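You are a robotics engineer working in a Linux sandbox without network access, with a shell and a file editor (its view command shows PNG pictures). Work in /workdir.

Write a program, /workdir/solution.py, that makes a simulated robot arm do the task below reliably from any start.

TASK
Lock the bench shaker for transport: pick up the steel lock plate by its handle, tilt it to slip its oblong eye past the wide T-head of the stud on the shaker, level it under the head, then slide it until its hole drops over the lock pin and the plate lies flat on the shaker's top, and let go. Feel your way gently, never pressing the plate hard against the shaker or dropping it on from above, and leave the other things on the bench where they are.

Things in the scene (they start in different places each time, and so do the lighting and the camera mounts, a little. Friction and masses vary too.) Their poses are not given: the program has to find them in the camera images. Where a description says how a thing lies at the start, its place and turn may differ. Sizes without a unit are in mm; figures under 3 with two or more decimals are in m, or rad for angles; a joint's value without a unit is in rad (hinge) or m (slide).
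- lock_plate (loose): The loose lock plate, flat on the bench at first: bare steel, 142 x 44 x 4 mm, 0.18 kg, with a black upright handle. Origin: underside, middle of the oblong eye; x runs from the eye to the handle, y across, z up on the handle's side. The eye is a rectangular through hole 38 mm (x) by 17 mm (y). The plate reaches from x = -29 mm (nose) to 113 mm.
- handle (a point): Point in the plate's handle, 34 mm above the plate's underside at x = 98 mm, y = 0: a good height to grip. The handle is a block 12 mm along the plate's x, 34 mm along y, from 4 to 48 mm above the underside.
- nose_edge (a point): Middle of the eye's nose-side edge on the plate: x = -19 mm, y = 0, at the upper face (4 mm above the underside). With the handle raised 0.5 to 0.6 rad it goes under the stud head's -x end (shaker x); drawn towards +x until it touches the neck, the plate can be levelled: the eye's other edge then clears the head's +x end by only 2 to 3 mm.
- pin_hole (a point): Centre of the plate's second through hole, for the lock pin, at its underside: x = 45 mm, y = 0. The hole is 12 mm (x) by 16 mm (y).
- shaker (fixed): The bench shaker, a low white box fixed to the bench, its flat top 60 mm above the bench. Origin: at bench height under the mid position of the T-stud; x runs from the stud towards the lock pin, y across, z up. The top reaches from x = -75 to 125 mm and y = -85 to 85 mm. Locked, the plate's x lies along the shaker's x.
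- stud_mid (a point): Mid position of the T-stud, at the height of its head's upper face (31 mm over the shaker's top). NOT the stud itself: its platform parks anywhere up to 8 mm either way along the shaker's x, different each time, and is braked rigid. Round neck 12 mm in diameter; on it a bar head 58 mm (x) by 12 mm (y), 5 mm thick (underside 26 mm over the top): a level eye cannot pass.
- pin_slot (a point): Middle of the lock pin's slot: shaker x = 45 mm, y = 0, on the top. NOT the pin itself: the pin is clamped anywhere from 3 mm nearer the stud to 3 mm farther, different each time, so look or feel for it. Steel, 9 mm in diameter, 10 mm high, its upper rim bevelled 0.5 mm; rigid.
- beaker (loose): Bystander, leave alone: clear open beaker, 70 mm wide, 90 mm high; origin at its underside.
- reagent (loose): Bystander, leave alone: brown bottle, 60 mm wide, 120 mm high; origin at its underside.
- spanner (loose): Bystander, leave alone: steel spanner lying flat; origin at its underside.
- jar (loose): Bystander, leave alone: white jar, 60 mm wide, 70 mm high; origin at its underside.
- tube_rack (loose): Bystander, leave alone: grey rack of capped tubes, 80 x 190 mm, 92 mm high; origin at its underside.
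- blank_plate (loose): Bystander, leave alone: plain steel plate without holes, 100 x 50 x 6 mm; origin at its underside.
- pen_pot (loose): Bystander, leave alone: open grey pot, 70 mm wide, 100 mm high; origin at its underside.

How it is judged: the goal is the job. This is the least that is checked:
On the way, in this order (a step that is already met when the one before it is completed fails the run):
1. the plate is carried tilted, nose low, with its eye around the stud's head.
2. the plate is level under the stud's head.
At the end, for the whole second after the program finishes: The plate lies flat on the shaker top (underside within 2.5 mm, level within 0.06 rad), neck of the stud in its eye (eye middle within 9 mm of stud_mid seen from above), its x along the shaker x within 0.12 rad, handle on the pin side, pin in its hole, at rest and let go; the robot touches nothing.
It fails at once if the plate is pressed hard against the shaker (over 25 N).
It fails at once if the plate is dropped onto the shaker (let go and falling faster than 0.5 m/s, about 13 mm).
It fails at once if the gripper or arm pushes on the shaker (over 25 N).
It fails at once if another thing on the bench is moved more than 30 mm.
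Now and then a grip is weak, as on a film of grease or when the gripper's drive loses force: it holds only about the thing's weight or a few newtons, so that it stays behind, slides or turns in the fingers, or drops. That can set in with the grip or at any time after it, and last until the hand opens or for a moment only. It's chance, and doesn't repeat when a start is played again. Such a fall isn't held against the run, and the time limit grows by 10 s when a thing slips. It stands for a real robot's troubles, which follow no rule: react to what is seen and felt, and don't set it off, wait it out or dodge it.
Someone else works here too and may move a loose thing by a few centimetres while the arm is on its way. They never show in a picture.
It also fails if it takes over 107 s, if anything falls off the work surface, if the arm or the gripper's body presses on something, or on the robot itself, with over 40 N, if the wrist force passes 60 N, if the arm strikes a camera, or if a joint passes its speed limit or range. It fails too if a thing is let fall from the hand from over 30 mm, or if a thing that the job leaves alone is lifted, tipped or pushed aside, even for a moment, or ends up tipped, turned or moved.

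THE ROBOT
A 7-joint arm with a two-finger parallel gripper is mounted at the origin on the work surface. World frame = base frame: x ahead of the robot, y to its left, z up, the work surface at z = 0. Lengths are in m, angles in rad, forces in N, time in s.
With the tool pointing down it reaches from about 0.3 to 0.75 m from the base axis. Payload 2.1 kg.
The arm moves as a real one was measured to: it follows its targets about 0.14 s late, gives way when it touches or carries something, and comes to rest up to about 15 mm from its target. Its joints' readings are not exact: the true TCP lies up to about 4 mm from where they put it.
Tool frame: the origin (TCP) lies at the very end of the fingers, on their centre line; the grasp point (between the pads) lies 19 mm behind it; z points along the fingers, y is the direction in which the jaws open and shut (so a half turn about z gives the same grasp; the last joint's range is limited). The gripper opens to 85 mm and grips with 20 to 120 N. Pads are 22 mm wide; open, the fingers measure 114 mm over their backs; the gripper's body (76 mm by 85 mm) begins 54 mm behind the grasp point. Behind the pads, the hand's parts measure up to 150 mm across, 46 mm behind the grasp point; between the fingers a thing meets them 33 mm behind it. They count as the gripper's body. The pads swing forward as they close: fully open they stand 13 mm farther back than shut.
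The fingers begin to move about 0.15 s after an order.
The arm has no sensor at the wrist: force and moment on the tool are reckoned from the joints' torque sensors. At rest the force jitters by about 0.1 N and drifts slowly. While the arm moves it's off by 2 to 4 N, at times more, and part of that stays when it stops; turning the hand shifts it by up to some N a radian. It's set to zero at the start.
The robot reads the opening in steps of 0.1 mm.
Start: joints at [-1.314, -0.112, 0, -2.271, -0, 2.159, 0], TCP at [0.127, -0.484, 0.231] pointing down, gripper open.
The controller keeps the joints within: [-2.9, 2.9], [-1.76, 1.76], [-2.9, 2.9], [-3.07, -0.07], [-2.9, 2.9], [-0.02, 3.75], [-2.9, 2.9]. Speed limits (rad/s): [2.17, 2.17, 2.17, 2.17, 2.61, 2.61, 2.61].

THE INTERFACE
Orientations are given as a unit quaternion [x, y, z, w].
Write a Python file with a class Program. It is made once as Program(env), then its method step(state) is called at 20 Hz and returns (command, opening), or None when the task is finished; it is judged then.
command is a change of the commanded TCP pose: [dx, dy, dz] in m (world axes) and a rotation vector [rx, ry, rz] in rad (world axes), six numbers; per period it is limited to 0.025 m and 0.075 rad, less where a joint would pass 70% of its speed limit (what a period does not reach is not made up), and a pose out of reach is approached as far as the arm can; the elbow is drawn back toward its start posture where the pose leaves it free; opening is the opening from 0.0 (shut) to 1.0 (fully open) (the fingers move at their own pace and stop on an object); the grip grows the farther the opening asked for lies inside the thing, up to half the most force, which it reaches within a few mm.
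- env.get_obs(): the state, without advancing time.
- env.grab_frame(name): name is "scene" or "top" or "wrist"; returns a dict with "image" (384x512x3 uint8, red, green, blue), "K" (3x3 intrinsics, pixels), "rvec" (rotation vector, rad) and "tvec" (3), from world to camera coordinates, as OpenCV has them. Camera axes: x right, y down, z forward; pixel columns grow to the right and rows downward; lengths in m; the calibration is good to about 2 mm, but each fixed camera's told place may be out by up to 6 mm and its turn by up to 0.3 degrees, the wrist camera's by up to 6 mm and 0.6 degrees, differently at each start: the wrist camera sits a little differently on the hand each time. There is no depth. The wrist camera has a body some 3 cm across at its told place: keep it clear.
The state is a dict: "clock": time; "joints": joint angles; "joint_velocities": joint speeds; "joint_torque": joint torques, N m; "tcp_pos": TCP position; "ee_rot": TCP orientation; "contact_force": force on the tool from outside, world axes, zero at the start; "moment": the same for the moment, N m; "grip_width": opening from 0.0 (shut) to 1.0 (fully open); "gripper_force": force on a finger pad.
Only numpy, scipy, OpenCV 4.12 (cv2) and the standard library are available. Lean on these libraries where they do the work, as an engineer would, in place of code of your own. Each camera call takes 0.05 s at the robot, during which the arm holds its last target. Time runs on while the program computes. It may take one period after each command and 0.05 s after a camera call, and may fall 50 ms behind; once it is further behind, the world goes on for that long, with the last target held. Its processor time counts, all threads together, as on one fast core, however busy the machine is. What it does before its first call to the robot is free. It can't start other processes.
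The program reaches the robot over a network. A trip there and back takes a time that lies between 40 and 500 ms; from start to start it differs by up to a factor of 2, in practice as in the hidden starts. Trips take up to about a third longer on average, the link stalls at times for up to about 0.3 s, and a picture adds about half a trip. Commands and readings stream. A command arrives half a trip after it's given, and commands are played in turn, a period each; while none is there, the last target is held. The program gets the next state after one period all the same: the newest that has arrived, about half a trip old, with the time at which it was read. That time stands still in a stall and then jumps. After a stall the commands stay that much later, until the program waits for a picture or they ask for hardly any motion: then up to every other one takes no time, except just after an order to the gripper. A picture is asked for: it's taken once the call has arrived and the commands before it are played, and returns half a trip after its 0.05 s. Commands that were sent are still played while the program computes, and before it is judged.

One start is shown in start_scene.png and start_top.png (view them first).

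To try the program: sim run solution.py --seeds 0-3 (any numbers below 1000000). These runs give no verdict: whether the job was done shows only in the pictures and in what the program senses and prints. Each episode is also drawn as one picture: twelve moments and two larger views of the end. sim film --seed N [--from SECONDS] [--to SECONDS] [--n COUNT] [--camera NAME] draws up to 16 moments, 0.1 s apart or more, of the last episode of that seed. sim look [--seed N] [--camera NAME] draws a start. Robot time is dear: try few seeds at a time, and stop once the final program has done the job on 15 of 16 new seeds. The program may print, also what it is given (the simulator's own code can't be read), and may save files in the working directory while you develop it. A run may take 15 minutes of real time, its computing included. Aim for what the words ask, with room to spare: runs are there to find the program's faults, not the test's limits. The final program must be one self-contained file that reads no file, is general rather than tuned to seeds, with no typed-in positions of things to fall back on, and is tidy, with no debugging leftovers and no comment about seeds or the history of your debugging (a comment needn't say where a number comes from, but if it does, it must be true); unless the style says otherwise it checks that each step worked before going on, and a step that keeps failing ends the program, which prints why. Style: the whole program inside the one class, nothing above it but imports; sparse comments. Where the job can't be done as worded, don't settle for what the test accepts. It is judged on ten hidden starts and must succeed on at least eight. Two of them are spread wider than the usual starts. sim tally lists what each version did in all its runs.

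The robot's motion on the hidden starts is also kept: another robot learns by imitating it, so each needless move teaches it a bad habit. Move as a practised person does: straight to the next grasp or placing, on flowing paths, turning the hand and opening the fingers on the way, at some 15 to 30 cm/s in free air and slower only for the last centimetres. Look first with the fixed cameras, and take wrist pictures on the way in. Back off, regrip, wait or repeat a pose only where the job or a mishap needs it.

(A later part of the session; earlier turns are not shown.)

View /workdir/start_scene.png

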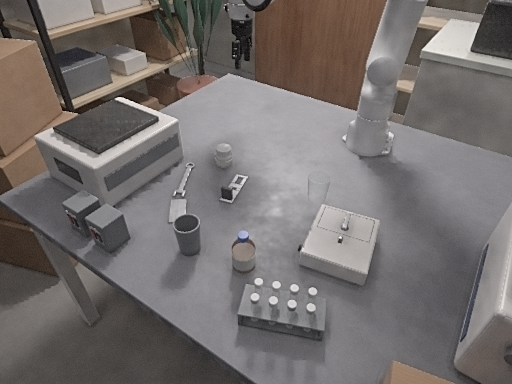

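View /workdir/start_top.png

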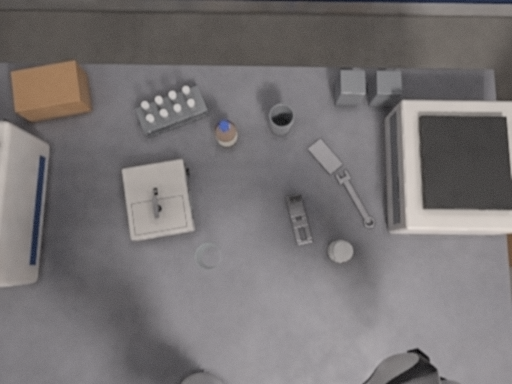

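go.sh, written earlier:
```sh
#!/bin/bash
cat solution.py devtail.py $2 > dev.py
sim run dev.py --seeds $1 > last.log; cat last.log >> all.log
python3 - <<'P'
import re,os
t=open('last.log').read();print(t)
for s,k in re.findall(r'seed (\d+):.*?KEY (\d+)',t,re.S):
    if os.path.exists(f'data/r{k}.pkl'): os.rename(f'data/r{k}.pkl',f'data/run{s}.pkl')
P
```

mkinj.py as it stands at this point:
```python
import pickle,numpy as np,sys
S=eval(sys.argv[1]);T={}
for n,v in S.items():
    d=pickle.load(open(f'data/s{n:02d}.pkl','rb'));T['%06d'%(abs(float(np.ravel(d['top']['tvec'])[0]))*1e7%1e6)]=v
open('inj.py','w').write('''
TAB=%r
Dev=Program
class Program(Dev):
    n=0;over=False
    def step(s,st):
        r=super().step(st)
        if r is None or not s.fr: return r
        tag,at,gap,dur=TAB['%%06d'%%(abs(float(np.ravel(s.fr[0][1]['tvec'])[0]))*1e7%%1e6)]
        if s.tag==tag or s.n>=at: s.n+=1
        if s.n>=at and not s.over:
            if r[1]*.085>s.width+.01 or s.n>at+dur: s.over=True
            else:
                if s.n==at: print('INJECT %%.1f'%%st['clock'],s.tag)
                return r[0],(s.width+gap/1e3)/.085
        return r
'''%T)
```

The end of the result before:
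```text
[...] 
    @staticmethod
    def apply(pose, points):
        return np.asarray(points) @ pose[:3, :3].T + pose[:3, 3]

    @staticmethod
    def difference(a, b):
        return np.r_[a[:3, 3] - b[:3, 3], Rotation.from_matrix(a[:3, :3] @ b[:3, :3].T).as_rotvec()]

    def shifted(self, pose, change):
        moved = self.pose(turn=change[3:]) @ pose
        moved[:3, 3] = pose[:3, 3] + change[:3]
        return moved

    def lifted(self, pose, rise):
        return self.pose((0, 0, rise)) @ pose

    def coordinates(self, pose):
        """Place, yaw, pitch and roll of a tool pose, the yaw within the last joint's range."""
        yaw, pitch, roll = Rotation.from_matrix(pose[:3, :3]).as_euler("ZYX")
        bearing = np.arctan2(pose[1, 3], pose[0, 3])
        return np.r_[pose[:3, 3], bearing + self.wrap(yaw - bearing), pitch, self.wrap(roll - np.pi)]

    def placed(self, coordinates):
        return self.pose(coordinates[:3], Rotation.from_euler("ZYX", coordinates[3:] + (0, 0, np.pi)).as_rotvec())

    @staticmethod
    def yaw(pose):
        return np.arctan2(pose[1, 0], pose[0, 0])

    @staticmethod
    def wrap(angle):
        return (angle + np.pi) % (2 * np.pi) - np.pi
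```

```bash
cd /workdir; sed -n 238,500p solution.py
```

```bash
cd /workdir; export OMP_NUM_THREADS=1; sed -i 's/n=0;over=False/n=0;finished=False/; s/s\.over/s.finished/g' mkinj.py; python3 mkinj.py "{9:('carry',20,3,8),2:('carry',22,-.04,999),19:('hook',4,3,8),10:('thread',12,3,8),6:('carry',14,-.06,8),3:('seat',10,3,8)}"; ./go.sh 9,2,19,10,6,3 inj.py | grep -v -e KEY -e drawn -e '^    stud 0.9'
```

```text
            return self.apply(felt, self.HOLE)[2] < 0.0055 or felt[0, 3] - aim[0, 3] > 0.017

        x, _, z = self.apply(self.felt(), self.NOSE)
        on_pin, start = self.PIN_HIGH + 0.003, -self.NECK - 0.001
        if z < on_pin + 0.006:
            yield from self.move([self.holding(x, 0.022, 0), self.holding(start, 0.02, 0)], 0.04)
        yield from self.move([self.holding(start, on_pin, 0)], 0.03, push=(0, 0, -1), at=self.HOLE)
        yield from self.move([self.holding(-0.04, on_pin, 0)], 0.012, push=(0, 0, -2.5), at=self.HOLE, until=stopped)
        x = self.apply(self.felt(), self.NOSE)[0]
        yield from self.move([self.holding(x, 0.003, 0)], 0.03, push=(0, 0, -2), at=self.HOLE)
        if self.stage(self.look()) != self.SEATED:
            raise self.Mishap("the hole did not drop over the pin")

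    def release(self):
        if self.held is not None:
            self.plate = self.tool() @ self.held
        self.held, self.rest_force, self.push = None, None, np.zeros(6)
        self.opening = (self.width + 0.023) / self.STROKE
        yield from self.wait(0.35)

    def holding(self, x, z, tilt):
        """Tool pose that puts the eye's nose edge at (x, 0, z) in the stud frame."""
        return self.stud @ self.pose((x, 0, z), (0, -tilt, 0)) @ self.pose(-self.NOSE) @ inv(self.held)

    def against_neck(self, tilt):
        return self.holding(-self.NECK - 0.004 * np.sin(tilt), self.HEAD_UNDER, tilt)

    def felt(self):
        """The held plate in the stud frame, by the joints."""
        return inv(self.stud) @ self.tool() @ self.held

    def stage(self, plate):
        """How far the job is with the plate at this pose in the stud frame."""
        nose, heel, hole = self.apply(plate, [self.NOSE, self.HEEL, self.HOLE])
        if abs(nose[1]) > 0.007 or abs(self.yaw(plate)) > 0.5 or not -0.035 < nose[0] < -0.001 or nose[2] > 0.0305:
            return self.FREE
        if heel[2] > 0.031:
            return self.HOOKED
        flat = hole[2] < 0.005 and plate[2, 2] > np.cos(0.06)
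        return self.SEATED if flat and abs(hole[1]) < 0.007 else self.UNDER

    # ---------------------------------------------------------------- mishaps

    def firm(self):
        return self.state["gripper_force"] > 50

    def lost(self):
        return self.state["grip_width"] * self.STROKE < self.width - 0.005

    def trouble(self, swift):
        if self.rest_force is not None and not swift and norm(self.state["contact_force"] - self.rest_force) > 15:
            return "the plate presses too hard"
        if self.held is not None and self.lost():
            return "the plate has slipped out"
        if self.held is not None and swift and not self.firm() and not self.setting_down:
            return "the grip has gone weak"
        return None

    setting_down = False

    def recover(self):
        """Eases off and looks: goes on if the grip is sound, and otherwise lays the plate down and opens."""
        if self.rest_force is not None and not self.lost():
            self.rest_force, self.push = None, np.zeros(6)
            yield from self.move([self.tool()], 0.06)
        sound = False
        if not self.lost():
            try:
                self.look(wide=True, stud=False)
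                slip = self.difference(self.held @ self.pose(self.HANDLE), self.gripped @ self.pose(self.HANDLE))
                sound = norm(slip[:3]) < 0.012 and norm(slip[3:]) < 0.15
            except self.Mishap:
                pass
        if self.lost():
            yield from self.release()
            self.plate = self.under(self.last_seen)
            yield from self.travel(self.over(0.14), self.CRUISE)
        elif not (sound and (self.firm() or self.stage(self.felt()) == self.HOOKED)):
            yield from self.set_down(sound)

    def under(self, plate):
        """The pose flat on the bench or the shaker below the plate."""
        x, y, _ = self.apply(inv(self.stud) @ plate, self.HOLE)
        on_shaker = -0.075 < x < 0.125 and abs(y) < 0.085
        return self.pose((*plate[:2, 3], self.TOP * on_shaker), (0, 0, self.yaw(plate)))

    def set_down(self, sound):
        """Lays the plate back where it was, or beside the stud, or on the pin if it is caught on the stud."""
        felt = self.felt()
        beside = self.stud @ self.pose((0, -0.052, 0))
        here = (self.tool() @ self.held)[:2, 3]
        back = self.plate[2, 3] < 0.01 and norm(self.plate[:2, 3] - here) < norm(beside[:2, 3] - here)
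        place = self.plate if back else beside
        self.setting_down = True
        try:
            if self.stage(felt) != self.FREE:
                if self.stage(felt) == self.HOOKED:
                    yield from self.move([self.against_neck(t) for t in (self.TILT, 0.3, 0.15, 0)], 0.06, push=(4, 0, 2))
                x = min(self.apply(felt, self.NOSE)[0], -self.NECK - 0.002)
                yield from self.move([self.holding(x, self.PIN_HIGH + 0.003, 0)], 0.04, push=(0, 0, -2), at=self.HOLE)
            else:
                goal = place @ inv(self.held)
                # Held across, a slipping plate swings nose down: it lands on its nose and is laid flat about it.
                swung = not sound and self.width > 0.02
                arm = self.HANDLE + (0.029, 0, 0)
                arc = [self.pose(place[:3, :3] @ (self.apply(self.pose(turn=(0, -angle, 0)), arm) - arm)) @ goal
                       for angle in np.linspace(1.1, 0, 6)]
                if swung and self.target[2, 3] > arc[0][2, 3] - 0.02:
                    yield from self.travel(self.lifted(arc[0], 0.01), self.CRUISE + 0.1)
                    self.opening = (self.width - 0.0003) / self.STROKE
                    yield from self.move(arc, 0.1)
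                else:
                    if self.target[2, 3] > goal[2, 3] + 0.03:
                        yield from self.travel(self.lifted(goal, 0.025), self.CRUISE)
                    yield from self.move([goal], 0.05, push=(0, 0, -2), at=self.HOLE)
            yield from self.wait(0.6)
        finally:
            self.setting_down = False
        yield from self.release()
        self.plate = self.under(self.plate)

    def search(self):
        """Looks for the plate from higher up, and then with the fixed cameras, the arm out of their way."""
        yield from self.move([self.lifted(self.target, max(0, 0.24 - self.target[2, 3]))], 0.25)
        try:
            self.find_plate_below(self.picture("wrist"))
        except self.Mishap:
            yield from self.move([self.kinematics(self.home)[0]], 0.3)
            self.plate = self.find_plate(self.picture("top"), self.picture("scene"))

    # ---------------------------------------------------------------- motion

    def move(self, path, speed, push=(0, 0, 0), at=NOSE, until=lambda: False):
        """Flows along a spline shaped by the poses, blending in a force (stud axes) at a point of the plate."""
        swift = speed > 0.1
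        pivot = self.pose((0, 0, 0) if swift or self.held is None else self.apply(self.held, self.NOSE))
        knots = np.array([self.coordinates(p @ pivot) for p in [self.target] + path])
        degree = min(3, len(path))
        spline = BSpline(np.r_[[0] * degree, np.linspace(0, 1, len(knots) - degree + 1), [1] * degree], knots, degree)
        u = np.linspace(0, 1, 31)
        points, joints = spline(u), [self.joints]
        for point in points[1:]:
            joints.append(self.solve(joints[-1], self.placed(point) @ inv(pivot), 0)[0])
        steps = np.diff(points, axis=0)
        clock = np.r_[0, np.cumsum(np.max([norm(steps[:, :3], axis=1) / speed + 1e-9,
                                           norm(steps[:, 3:], axis=1) / (1.2 if swift else 0.45),
                                           abs(np.diff(joints, axis=0)).max(1) / 1.15], axis=0))]
        progress = PchipInterpolator(clock / clock[-1], u)
        periods = int(clock[-1] / self.DT) + 1
        pace = np.convolve(np.ones(periods), np.hanning(np.clip(periods, 4, 10 if swift else 6) + 2)[1:-1])
        before, after = self.push, np.zeros(6)
        if self.held is not None:
            force = self.stud[:3, :3] @ push
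            after = np.r_[force, np.cross(path[-1][:3, :3] @ self.apply(self.held, at), force)]
        done, brake, trouble = 0, 1, None
        for i, stride in enumerate(pace / pace.sum()):
            trouble = trouble or self.trouble(swift)
            if trouble or brake < 1 or until():
                brake -= 0.2 if swift else 1
                if brake < 0.1:
                    break
            done += stride * brake
            self.push = before + min(1, (i + 1) / min(len(pace), 8)) * (after - before)
            yield self.drive(self.placed(spline(progress(done))) @ inv(pivot))
        if trouble:
            raise self.Mishap(trouble)

    def wait(self, seconds, until=lambda: False):
        for _ in range(round(seconds / self.DT)):
            if until():
                return
            yield self.drive(self.target)

    def drive(self, target):
        """Commands the pose at which the soft arm, against friction and load, comes to lie at the target."""
        self.target = target
        joints, jacobian = self.solve(self.joints, target)
        change, self.joints = joints - self.joints, joints
        self.slide += (np.sign(change) - self.slide) * np.minimum(abs(change) / 0.0006, 0.6)
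        wrench = self.push + (0, 0, self.SAG, 0, 0, 0)
        if self.held is not None:
            lift = np.array([0, 0, self.WEIGHT])
            wrench += np.r_[lift, np.cross(target[:3, :3] @ self.apply(self.held, (0.055, 0, 0.005)), lift)]
            if not self.lost():
                self.last_seen = self.tool() @ self.held
        spring = jacobian.copy()
        spring[:3] -= np.cross(jacobian[3:].T, target[:3, 2] * self.SPRING_BACK).T
        stiffness = spring.T * self.HAND_STIFFNESS @ spring + np.diag(self.JOINT_STIFFNESS)
        lead = jacobian @ np.linalg.solve(stiffness, self.FRICTION * self.slide + jacobian.T @ wrench - self.TORQUE_BIAS)
        command = self.difference(self.shifted(target, lead), self.sent)
        # The controller would drop whatever exceeds its limits; held back here, it is made up later.
        command /= max(1, norm(command[:3]) / 0.024, norm(command[3:]) / 0.072,
                       abs(np.linalg.pinv(jacobian) @ command).max() / 0.068)
        self.sent = self.shifted(self.sent, command)
        return command, self.opening

    def solve(self, joints, target, pull=1):
        """One step of the controller's inverse kinematics; also returns the Jacobian."""
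        tool, jacobian = self.kinematics(joints)
        pull = pull * self.ELBOW_PULL * (self.home - joints)
        return joints + pull + np.linalg.pinv(jacobian) @ (self.difference(target, tool) - jacobian @ pull), jacobian

    def kinematics(self, joints):
        frame, frames = np.eye(4), []
        for (a, d, twist), angle in zip(self.LINKS, joints):
            c, s, flat = np.cos(angle), np.sin(angle), twist == 0
            frame = frame @ [[c, -s, 0, a], [s * flat, c * flat, -twist, -d * twist],
                             [s * twist, c * twist, flat, d * flat], [0, 0, 0, 1]]
            frames.append(frame)
        frames = np.array(frames)
        tool = frame @ self.pose((0, 0, self.TOOL))
        axes = frames[:, :3, 2]
        return tool, np.vstack([np.cross(axes, tool[:3, 3] - frames[:, :3, 3]).T, axes.T])

    def tool(self):
        return self.pose(self.state["tcp_pos"], Rotation.from_quat(self.state["ee_rot"]).as_rotvec())

    # ---------------------------------------------------------------- finding things

    def picture(self, name):
        frame = self.env.grab_frame(name)
        self.state = self.env.get_obs()
        image = np.asarray(frame["image"])
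        view = {"K": np.asarray(frame["K"]), "T": self.pose(np.ravel(frame["tvec"]), np.ravel(frame["rvec"])),
                "colour": image.astype(np.float32), "hidden": np.zeros(image.shape[:2], np.uint8),
                "log": np.log(cv2.cvtColor(image, cv2.COLOR_RGB2GRAY).astype(np.float32) + 12)}
        if name == "wrist":
            cv2.fillConvexPoly(view["hidden"], self.HAND_IN_PICTURE, 1)
            view["log"] = cv2.GaussianBlur(view["log"], (0, 0), 1.2)
            mount = self.pose(self.CAMERA_PLACE, (0, self.CAMERA_PITCH, 0)) @ self.pose(turn=(0, 0, -np.pi / 2))
            view["tool"] = inv(mount @ view["T"])
        return view

    def find_shaker(self, top):
        area = self.pose((0.55, 0, self.TOP))
        yaws = np.arange(36) * np.pi / 36
        score, middle = self.best(self.match(top, area, (90, 150), self.shaker_sketch, yaws, 0.03), area, yaws)
        if score < 0.6:
            raise self.Mishap("the shaker is not to be seen")
        marks = cv2.morphologyEx(self.plan(top, middle, (30, 25)), cv2.MORPH_BLACKHAT, np.ones((11, 11)))
        backwards = marks[:, -22:].sum() > marks[:, :22].sum()
        return middle @ self.pose(turn=(0, 0, np.pi * backwards)) @ self.pose((-0.025, 0, 0))

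    def find_plate(self, top, scene):
        area = self.pose((0.55, -0.05, 0.004))
        yaws = np.arange(72) * np.pi / 36
        scores = self.match(top, area, (90, 150), self.plate_sketch, yaws, 0.008, 0.8)
        aside = self.match(scene, area, (90, 150), self.plate_sketch, yaws, 0.015, 1.0)
        scores += 0.8 * np.array([cv2.dilate(s, np.ones((9, 9))) for s in aside])
        score, plate = self.best(scores, area, yaws)
        if score < 0.95:
            raise self.Mishap("the plate is not to be seen")
        return self.lifted(plate, -0.004)

    def find_vessels(self, top):
        """Place, radius and height of the tall round things."""
        area = self.pose((0.55, -0.05, 0.09))
        plan = self.plan(top, area, (110, 150))
        v, u = np.mgrid[-15:16, -15:16]
        ring, angle = np.exp(-0.5 * ((np.hypot(u, v) - 10.7) / 0.6) ** 2), 2 * np.arctan2(v, u)
        cos, sin = self.directions(plan, 0.004)
        score = -(cv2.filter2D(cos, -1, ring * np.cos(angle)) + cv2.filter2D(sin, -1, ring * np.sin(angle))) / ring.sum()
        hue = cv2.dilate(np.ptp(cv2.blur(top["colour"], (3, 3)), axis=2), np.ones((15, 15)))
```

```text
seed 9: ran (28.97 s, 0.73 s of it while the program computed)
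  peaks (forces smoothed over 0.04 s; joint_speed as a share of its limit): {'wrist_N': 6.22, 'joint_speed': 0.45}; upsets: ['lock_plate was moved 22 mm at 3.8 s']
  printed:
    below 0.87 [-25.   -8.8  -1.6   8.4   3.2 -37.5]
    INJECT 7.5 carry
    Try 1, at 8.3 s: the grip has gone weak.
    below 0.81 [  1.9  -4.3  -3.    4.3   5.4 123.3]
    held 0.9 [-0.6 -3.5 -2.5 -0.3  2.3  1.5]
    16.5 carry nose [-38.4   0.6  58.3] rot [   7.2 -528.5   -7.8] F [-7.4  3.3 -4.8] grip 59 11.3
    held 0.87 [-0.1 -0.2 -0.2 -2.5  0.7  2.4]
    19.0 hook nose [-6.3 -2.  26.4] rot [   1.3 -537.    -3.4] F [-10.8   3.4  -6.7] grip 59 11.3
    held 0.9 [ 0.7  0.1  0.4  3.5 -5.9 -5.4]
    21.2 level nose [-4.4 -2.2 26.9] rot [ -9.9 -22.9   4.5] F [-10.8   4.1  -6.5] grip 59 11.3
    held 0.87 [-0.5 -0.  -0.7  1.5  0.  -3.7]
    25.5 seat nose [-23.6  -2.3   5. ] rot [ 3.2 -7.   6.4] F [-7.2  3.7  1.2] grip 60 11.3
    below 0.85 [-0.1 -0.7 -0.8 -7.6  8.9 -4.6]
    The shaker is locked.
seed 2: ran (41.88 s, 2.25 s of it while the program computed)
  peaks (forces smoothed over 0.04 s; joint_speed as a share of its limit): {'wrist_N': 39.23, 'joint_speed': 0.44}; upsets: ['lock_plate was moved 19 mm at 4.0 s']
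  printed:
    below 0.86 [10.5 -4.7 -5.5 -1.2  1.9 24.4]
    INJECT 8.0 carry
    Try 1, at 8.8 s: the grip has gone weak.
    held 0.29 [-5.1  2.5 -4.1 -0.9  0.8 -5.4]
    below 0.87 [  11.1 -156.7  -66.4    5.8    9.3 1054.6]
    below 0.87 [-1.7  5.1  0.4 -0.7  2.4  9. ]
    Try 2, at 21.1 s: the fingers missed the handle.
    below 0.83 [   12.1     1.5     0.1    -2.9     8.  -1328.8]
    below 0.86 [0.3 1.2 0.5 8.6 1.6 5.6]
    held 0.9 [-0.4 -2.1 -1.8  2.9  5.1  4.6]
    29.1 carry nose [-36.4  -1.8  56.7] rot [   0.1 -527.8  -13.5] F [-3.1  0.6 -3.6] grip 59 11.1
    held 0.92 [-0.1 -0.2 -0.1 -1.1 -2.7  0.9]
    31.8 hook nose [-6.4 -1.9 26.3] rot [  -0.8 -534.6    2.7] F [-7.9  2.  -5.5] grip 59 11.1
    held 0.86 [0.4 0.3 0.1 3.9 3.4 1.5]
    34.0 level nose [-4.7 -2.3 26. ] rot [  0.6 -17.4  -7.1] F [-7.9 -0.4 -4.2] grip 59 11.1
    held 0.88 [-0.8  0.  -0.4  3.3  2.  -5.4]
    38.4 seat nose [-21.3  -2.5   4.1] rot [9.  2.6 5.5] F [-4.1  0.4  0.8] grip 60 11.1
    below 0.87 [ 0.1 -0.1  0.2  0.2 -2.3  0.6]
    The shaker is locked.
seed 19: ran (36.74 s, 1.97 s of it while the program computed)
  peaks (forces smoothed over 0.04 s; joint_speed as a share of its limit): {'wrist_N': 7.12, 'joint_speed': 0.49}
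  printed:
    below 0.82 [ 1.   1.  -3.4  0.8  0.1 -9.1]
    held 0.89 [-0.3 -0.1 -1.9  3.  -3.1 23.6]
    10.0 carry nose [-40.8   1.7  57.9] rot [   5.1 -525.2   -1.5] F [ 1.1  0.3 -3.9] grip 61 32.9
    INJECT 11.7 hook
    held 0.4 [-0.9 -1.2  0.1 -2.5 -1.6 -9. ]
    Try 1, at 12.5 s: the plate has turned in the fingers.
    below 0.63 [-22.4   0.6  -1.4  -3.6  -4.3  91.1]
    Try 2, at 21.8 s: the fingers missed the handle.
    below 0.85 [   4.3    1.9   25.   -67.3 -198.1  -50.7]
    below 0.78 [-0.5  0.2 -0.6 -0.6  5.1 -3.2]
    held 0.84 [ 1.1 -0.3 -2.1  6.6 -1.4 20.1]
    27.6 hook nose [-6.2  1.5 26.5] rot [  -0.7 -515.1  -12.7] F [-2.8  3.1 -8.2] grip 60 33.1
    held 0.85 [0.  0.3 0.6 0.8 1.2 1.7]
    29.6 level nose [-4.9 -2.6 25.6] rot [ -1.5 -31.8  -9.3] F [-4.2  1.  -3.4] grip 60 33.1
    held 0.84 [-0.4 -0.3 -1.2  3.7 -4.5  2.7]
    33.4 seat nose [-24.2   1.    3.9] rot [ 2.2 -0.2 -4.3] F [-2.7  0.7  0.6] grip 61 33.1
    below 0.82 [-0.3 -0.1 -0.1 -0.6  2.  -1.4]
    The shaker is locked.
seed 10: ran (47.07 s, 1.47 s of it while the program computed)
  peaks (forces smoothed over 0.04 s; joint_speed as a share of its limit): {'wrist_N': 23.2, 'joint_speed': 0.59}
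  printed:
    below 0.84 [ 4.4 -1.2 -7.7 -1.   0.8 13.1]
    Try 1, at 8.0 s: the grip has gone weak.
    held 0.89 [ 1.2  3.   2.3 -3.1  7.3 -4.5]
    8.8 recover nose [ -47.6 -105.3  128. ] rot [  -53.5  -131.8 -1133.3] F [ 0.2 -2.7 -0.6] grip 64 11.1
    held 0.83 [ 0.  -0.3  0.1 -0.4  2.1 -6.4]
    11.0 carry nose [-35.9  -9.5  59. ] rot [   8.6 -523.5   15.2] F [ 4.  -2.7  2. ] grip 64 11.1
    INJECT 11.6 thread
    Try 2, at 12.7 s: the plate has slipped out.
    stud 0.74 [-1.2 -0.4 -3.3 -0.1 -0.2 -2.4]
    below 0.92 [ -4.7   4.8  38.2 128.1 381.9 -36. ]
    stud 0.85 [-4.2  0.1 -2.6  0.1 -0.2 -3.5]
    below 0.83 [-1.3 -1.2  1.8 -1.7  5.9 -5.8]
    Try 3, at 25.2 s: the fingers missed the handle.
    stud 0.87 [ 0.3 -0.2 -0.2  0.   0.4 -0.9]
    below 0.82 [ -0.3   2.3   0.3 -15.8  12.4 -67. ]
    held 0.87 [ 0.6  2.3  1.5 -3.2 -0.7 -2.6]
    34.9 carry nose [-45.   -6.4  46.6] rot [  29.4 -528.2    5.4] F [ 4.9 -2.  -1. ] grip 58 11.3
    held 0.84 [-0.1 -0.2 -0.1 -2.3  0.3  0.2]
    37.4 hook nose [-6.1 -1.  22.9] rot [  26.7 -547.1   15. ] F [-0.7 -1.5  0.2] grip 59 11.3
    held 0.8 [-0.1  0.   0.   1.2 -7.3 -4.2]
    39.6 level nose [-4.8 -2.5 26.2] rot [ 24.7 -19.9   4.2] F [-2.1 -0.8 -2.1] grip 59 11.3
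    held 0.9 [-0.5  0.2 -0.6  3.6 -3.8  1.1]
    43.5 seat nose [-13.5  -2.6   5.2] rot [ 35.2 -10.9   9. ] F [ 3.3 -2.9  7. ] grip 60 11.3
    below 0.84 [  0.5  -0.   -0.5  -1.    3.3 -10.4]
    The shaker is locked.
seed 6: stopped at 107.01 s: out of time (107.01 s, 9.19 s of it while the program computed)
  peaks (forces smoothed over 0.04 s; joint_speed as a share of its limit): {'wrist_N': 5.53, 'joint_speed': 0.43}
  printed:
    below 0.93 [ -0.8   6.1   1.1   6.5  -2.1 -29. ]
    INJECT 7.0 carry
    Try 1, at 7.7 s: the grip has gone weak.
    below 0.56 [-7.4 40.   2.5 -0.9 -2.8 79.9]
    below 0.53 [-7.  39.7  1.1 -1.3 -0.8 77.9]
    below 0.4 [ -0.3   6.7  -1.8   7.9   0.5 -81.6]
    below 0.39 [ 43.    6.   -4.   -1.6   1.2 -34.9]
    below 0.38 [ -0.6   9.2  -0.1   8.    1.2 -82.1]
    below 0.4 [ 39.4   8.4  -2.4  -1.8   2.4 -54.9]
    below 0.37 [ -0.8   7.5   1.5   7.9   1.1 -81.8]
    below 0.4 [ 39.6   5.3  -1.7  -2.2   2.7 -59.5]
    Try 2, at 45.9 s: the plate cannot be pinned down.
    below 0.4 [ -0.5   6.5  -1.1   6.7   0.7 -82.2]
    below 0.4 [ 42.7   5.7  -2.6  -2.3   1.8 -35.4]
    below 0.39 [ -0.5   6.5  -1.    6.4   0.7 -82.4]
    below 0.39 [ 42.8   5.8  -2.7  -1.5   2.3 -33. ]
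    below 0.4 [ -0.6   6.1   0.2   7.8   0.7 -81.6]
    below 0.34 [45.2  6.3 -5.1 -1.4  2.1  0.3]
    below 0.38 [ -0.7   8.8   0.7   4.5   1.4 -82.4]
    below 0.43 [  2.1   7.6   5.2  -6.8  -2.1 -80.3]
    Try 3, at 85.5 s: the plate cannot be pinned down.
    below 0.38 [ -0.8   7.5   1.4   9.2   1.4 -81.8]
    below 0.39 [ 43.4   5.8  -3.9  -0.4   3.  -24.7]
    below 0.41 [ -0.5   6.5  -1.2   7.1   1.7 -82.3]
    below 0.42 [ 39.5   5.    0.1  -1.8   2.9 -59.5]
seed 3: ran (23.07 s, 0.58 s of it while the program computed)
  peaks (forces smoothed over 0.04 s; joint_speed as a share of its limit): {'wrist_N': 11.18, 'joint_speed': 0.47}; upsets: ['lock_plate was moved 25 mm at 3.1 s']
  printed:
    below 0.83 [-15.9  25.6  -1.6   4.9  -4.8  -1.5]
    held 0.92 [-2.  -1.3 -1.4 -4.8 -3.1 -0.3]
    11.1 carry nose [-33.3  -7.8  58.5] rot [ -15.7 -534.3  -38.9] F [-2.5 -2.6 -4. ] grip 60 11.3
    held 0.91 [-0.2  0.1 -0.4 -1.7 -4.7  0.2]
    13.7 hook nose [-6.6 -1.2 26.5] rot [  -1.1 -536.6    0.1] F [-6.1 -2.2 -7.1] grip 60 11.3
    held 0.86 [ 0.2  0.   0.3 -0.3  0.5  0.5]
    15.9 level nose [-4.9 -1.8 26.2] rot [  2.7 -29.7   0.9] F [-5.2 -4.1 -3.5] grip 59 11.3
    INJECT 16.3 seat
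    held 0.82 [ 0.1 -0.2  0.4 -0.   8.3  1.1]
    19.7 seat nose [-19.5  -0.4   5.6] rot [ 11.5 -13.7   1.6] F [-3.6 -3.5  2.4] grip 59 11.1
    below 0.82 [ 1.2  0.6 -1.7  2.4  3.7 -6.4]
    The shaker is locked.
6 run
```

```bash
cd /workdir; export OMP_NUM_THREADS=1; cat show.py; grep drawn last.log; python3 show.py 2 8 24; cp pics/w.png pics/w2.png; cp pics/p.png pics/p2.png; python3 show.py 6 5 30; cp pics/w.png pics/w6.png;  sim film --seed 2 --from 8 --to 23 --n 16
```

```text
import pickle,sys,numpy as np,cv2
from plot import plot
from solution import Program as P
from scipy.spatial.transform import Rotation as R
n=sys.argv[1];log,fr=pickle.load(open(f'data/run{n}.pkl','rb'))
ims=[cv2.putText(f[1]['image'].copy(),f[0]+' %.1f'%f[3]['clock'],(5,15),0,.5,(255,255,0)) for f in fr[2:]][:16]
while len(ims)%4: ims.append(ims[0]*0)
cv2.imwrite('pics/w.png',np.vstack([np.hstack(ims[i:i+4]) for i in range(0,len(ims),4)])[...,::-1])
t0=float(sys.argv[2]) if len(sys.argv)>2 else 0;t1=float(sys.argv[3]) if len(sys.argv)>3 else 1e3
L=[l for l in log if l[5] is not None and t0<=l[0]['clock']<=t1];t=np.array([l[0]['clock'] for l in L])
def rel(l,T):
    X=np.linalg.inv(l[6])@T@l[5];return np.r_[P.apply(X,P.NOSE)*1e3,R.from_matrix(X[:3,:3]).as_rotvec()]
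M=np.array([rel(l,P.pose(l[0]['tcp_pos'],R.from_quat(l[0]['ee_rot']).as_rotvec())) for l in L]);T=np.array([rel(l,l[4]) for l in L])
m=[(t[i],L[i][3]) for i in range(1,len(t)) if L[i][3]!=L[i-1][3]]
c=lambda a,lo,hi:np.clip(np.c_[T[:,a],M[:,a]],lo,hi)
plot('pics/p.png',t,[('x ref red, meas green',c(0,-45,0)),('y',c(1,-6,6)),('z',c(2,-3,50)),('pitch',c(4,-.6,.1)),('roll yaw',np.clip(M[:,[3,5]],-.05,.05)),('F',[l[6][:3,:3].T@l[0]['contact_force'] for l in L]),('grip',[(l[0]['gripper_force'],l[0]['grip_width']*85) for l in L])],Hh=175,marks=m)
seed 2 drawn, picture: /workdir/pics/film_67_2.png
seed 3 drawn, picture: /workdir/pics/film_67_3.png
seed 6 drawn, picture: /workdir/pics/film_67_6.png
seed 9 drawn, picture: /workdir/pics/film_67_9.png
seed 10 drawn, picture: /workdir/pics/film_67_10.png
seed 19 drawn, picture: /workdir/pics/film_67_19.png
picture: /workdir/pics/part_1_2.png
```

View /workdir/pics/part_1_2.png

View /workdir/pics/w2.png

View /workdir/pics/w6.png

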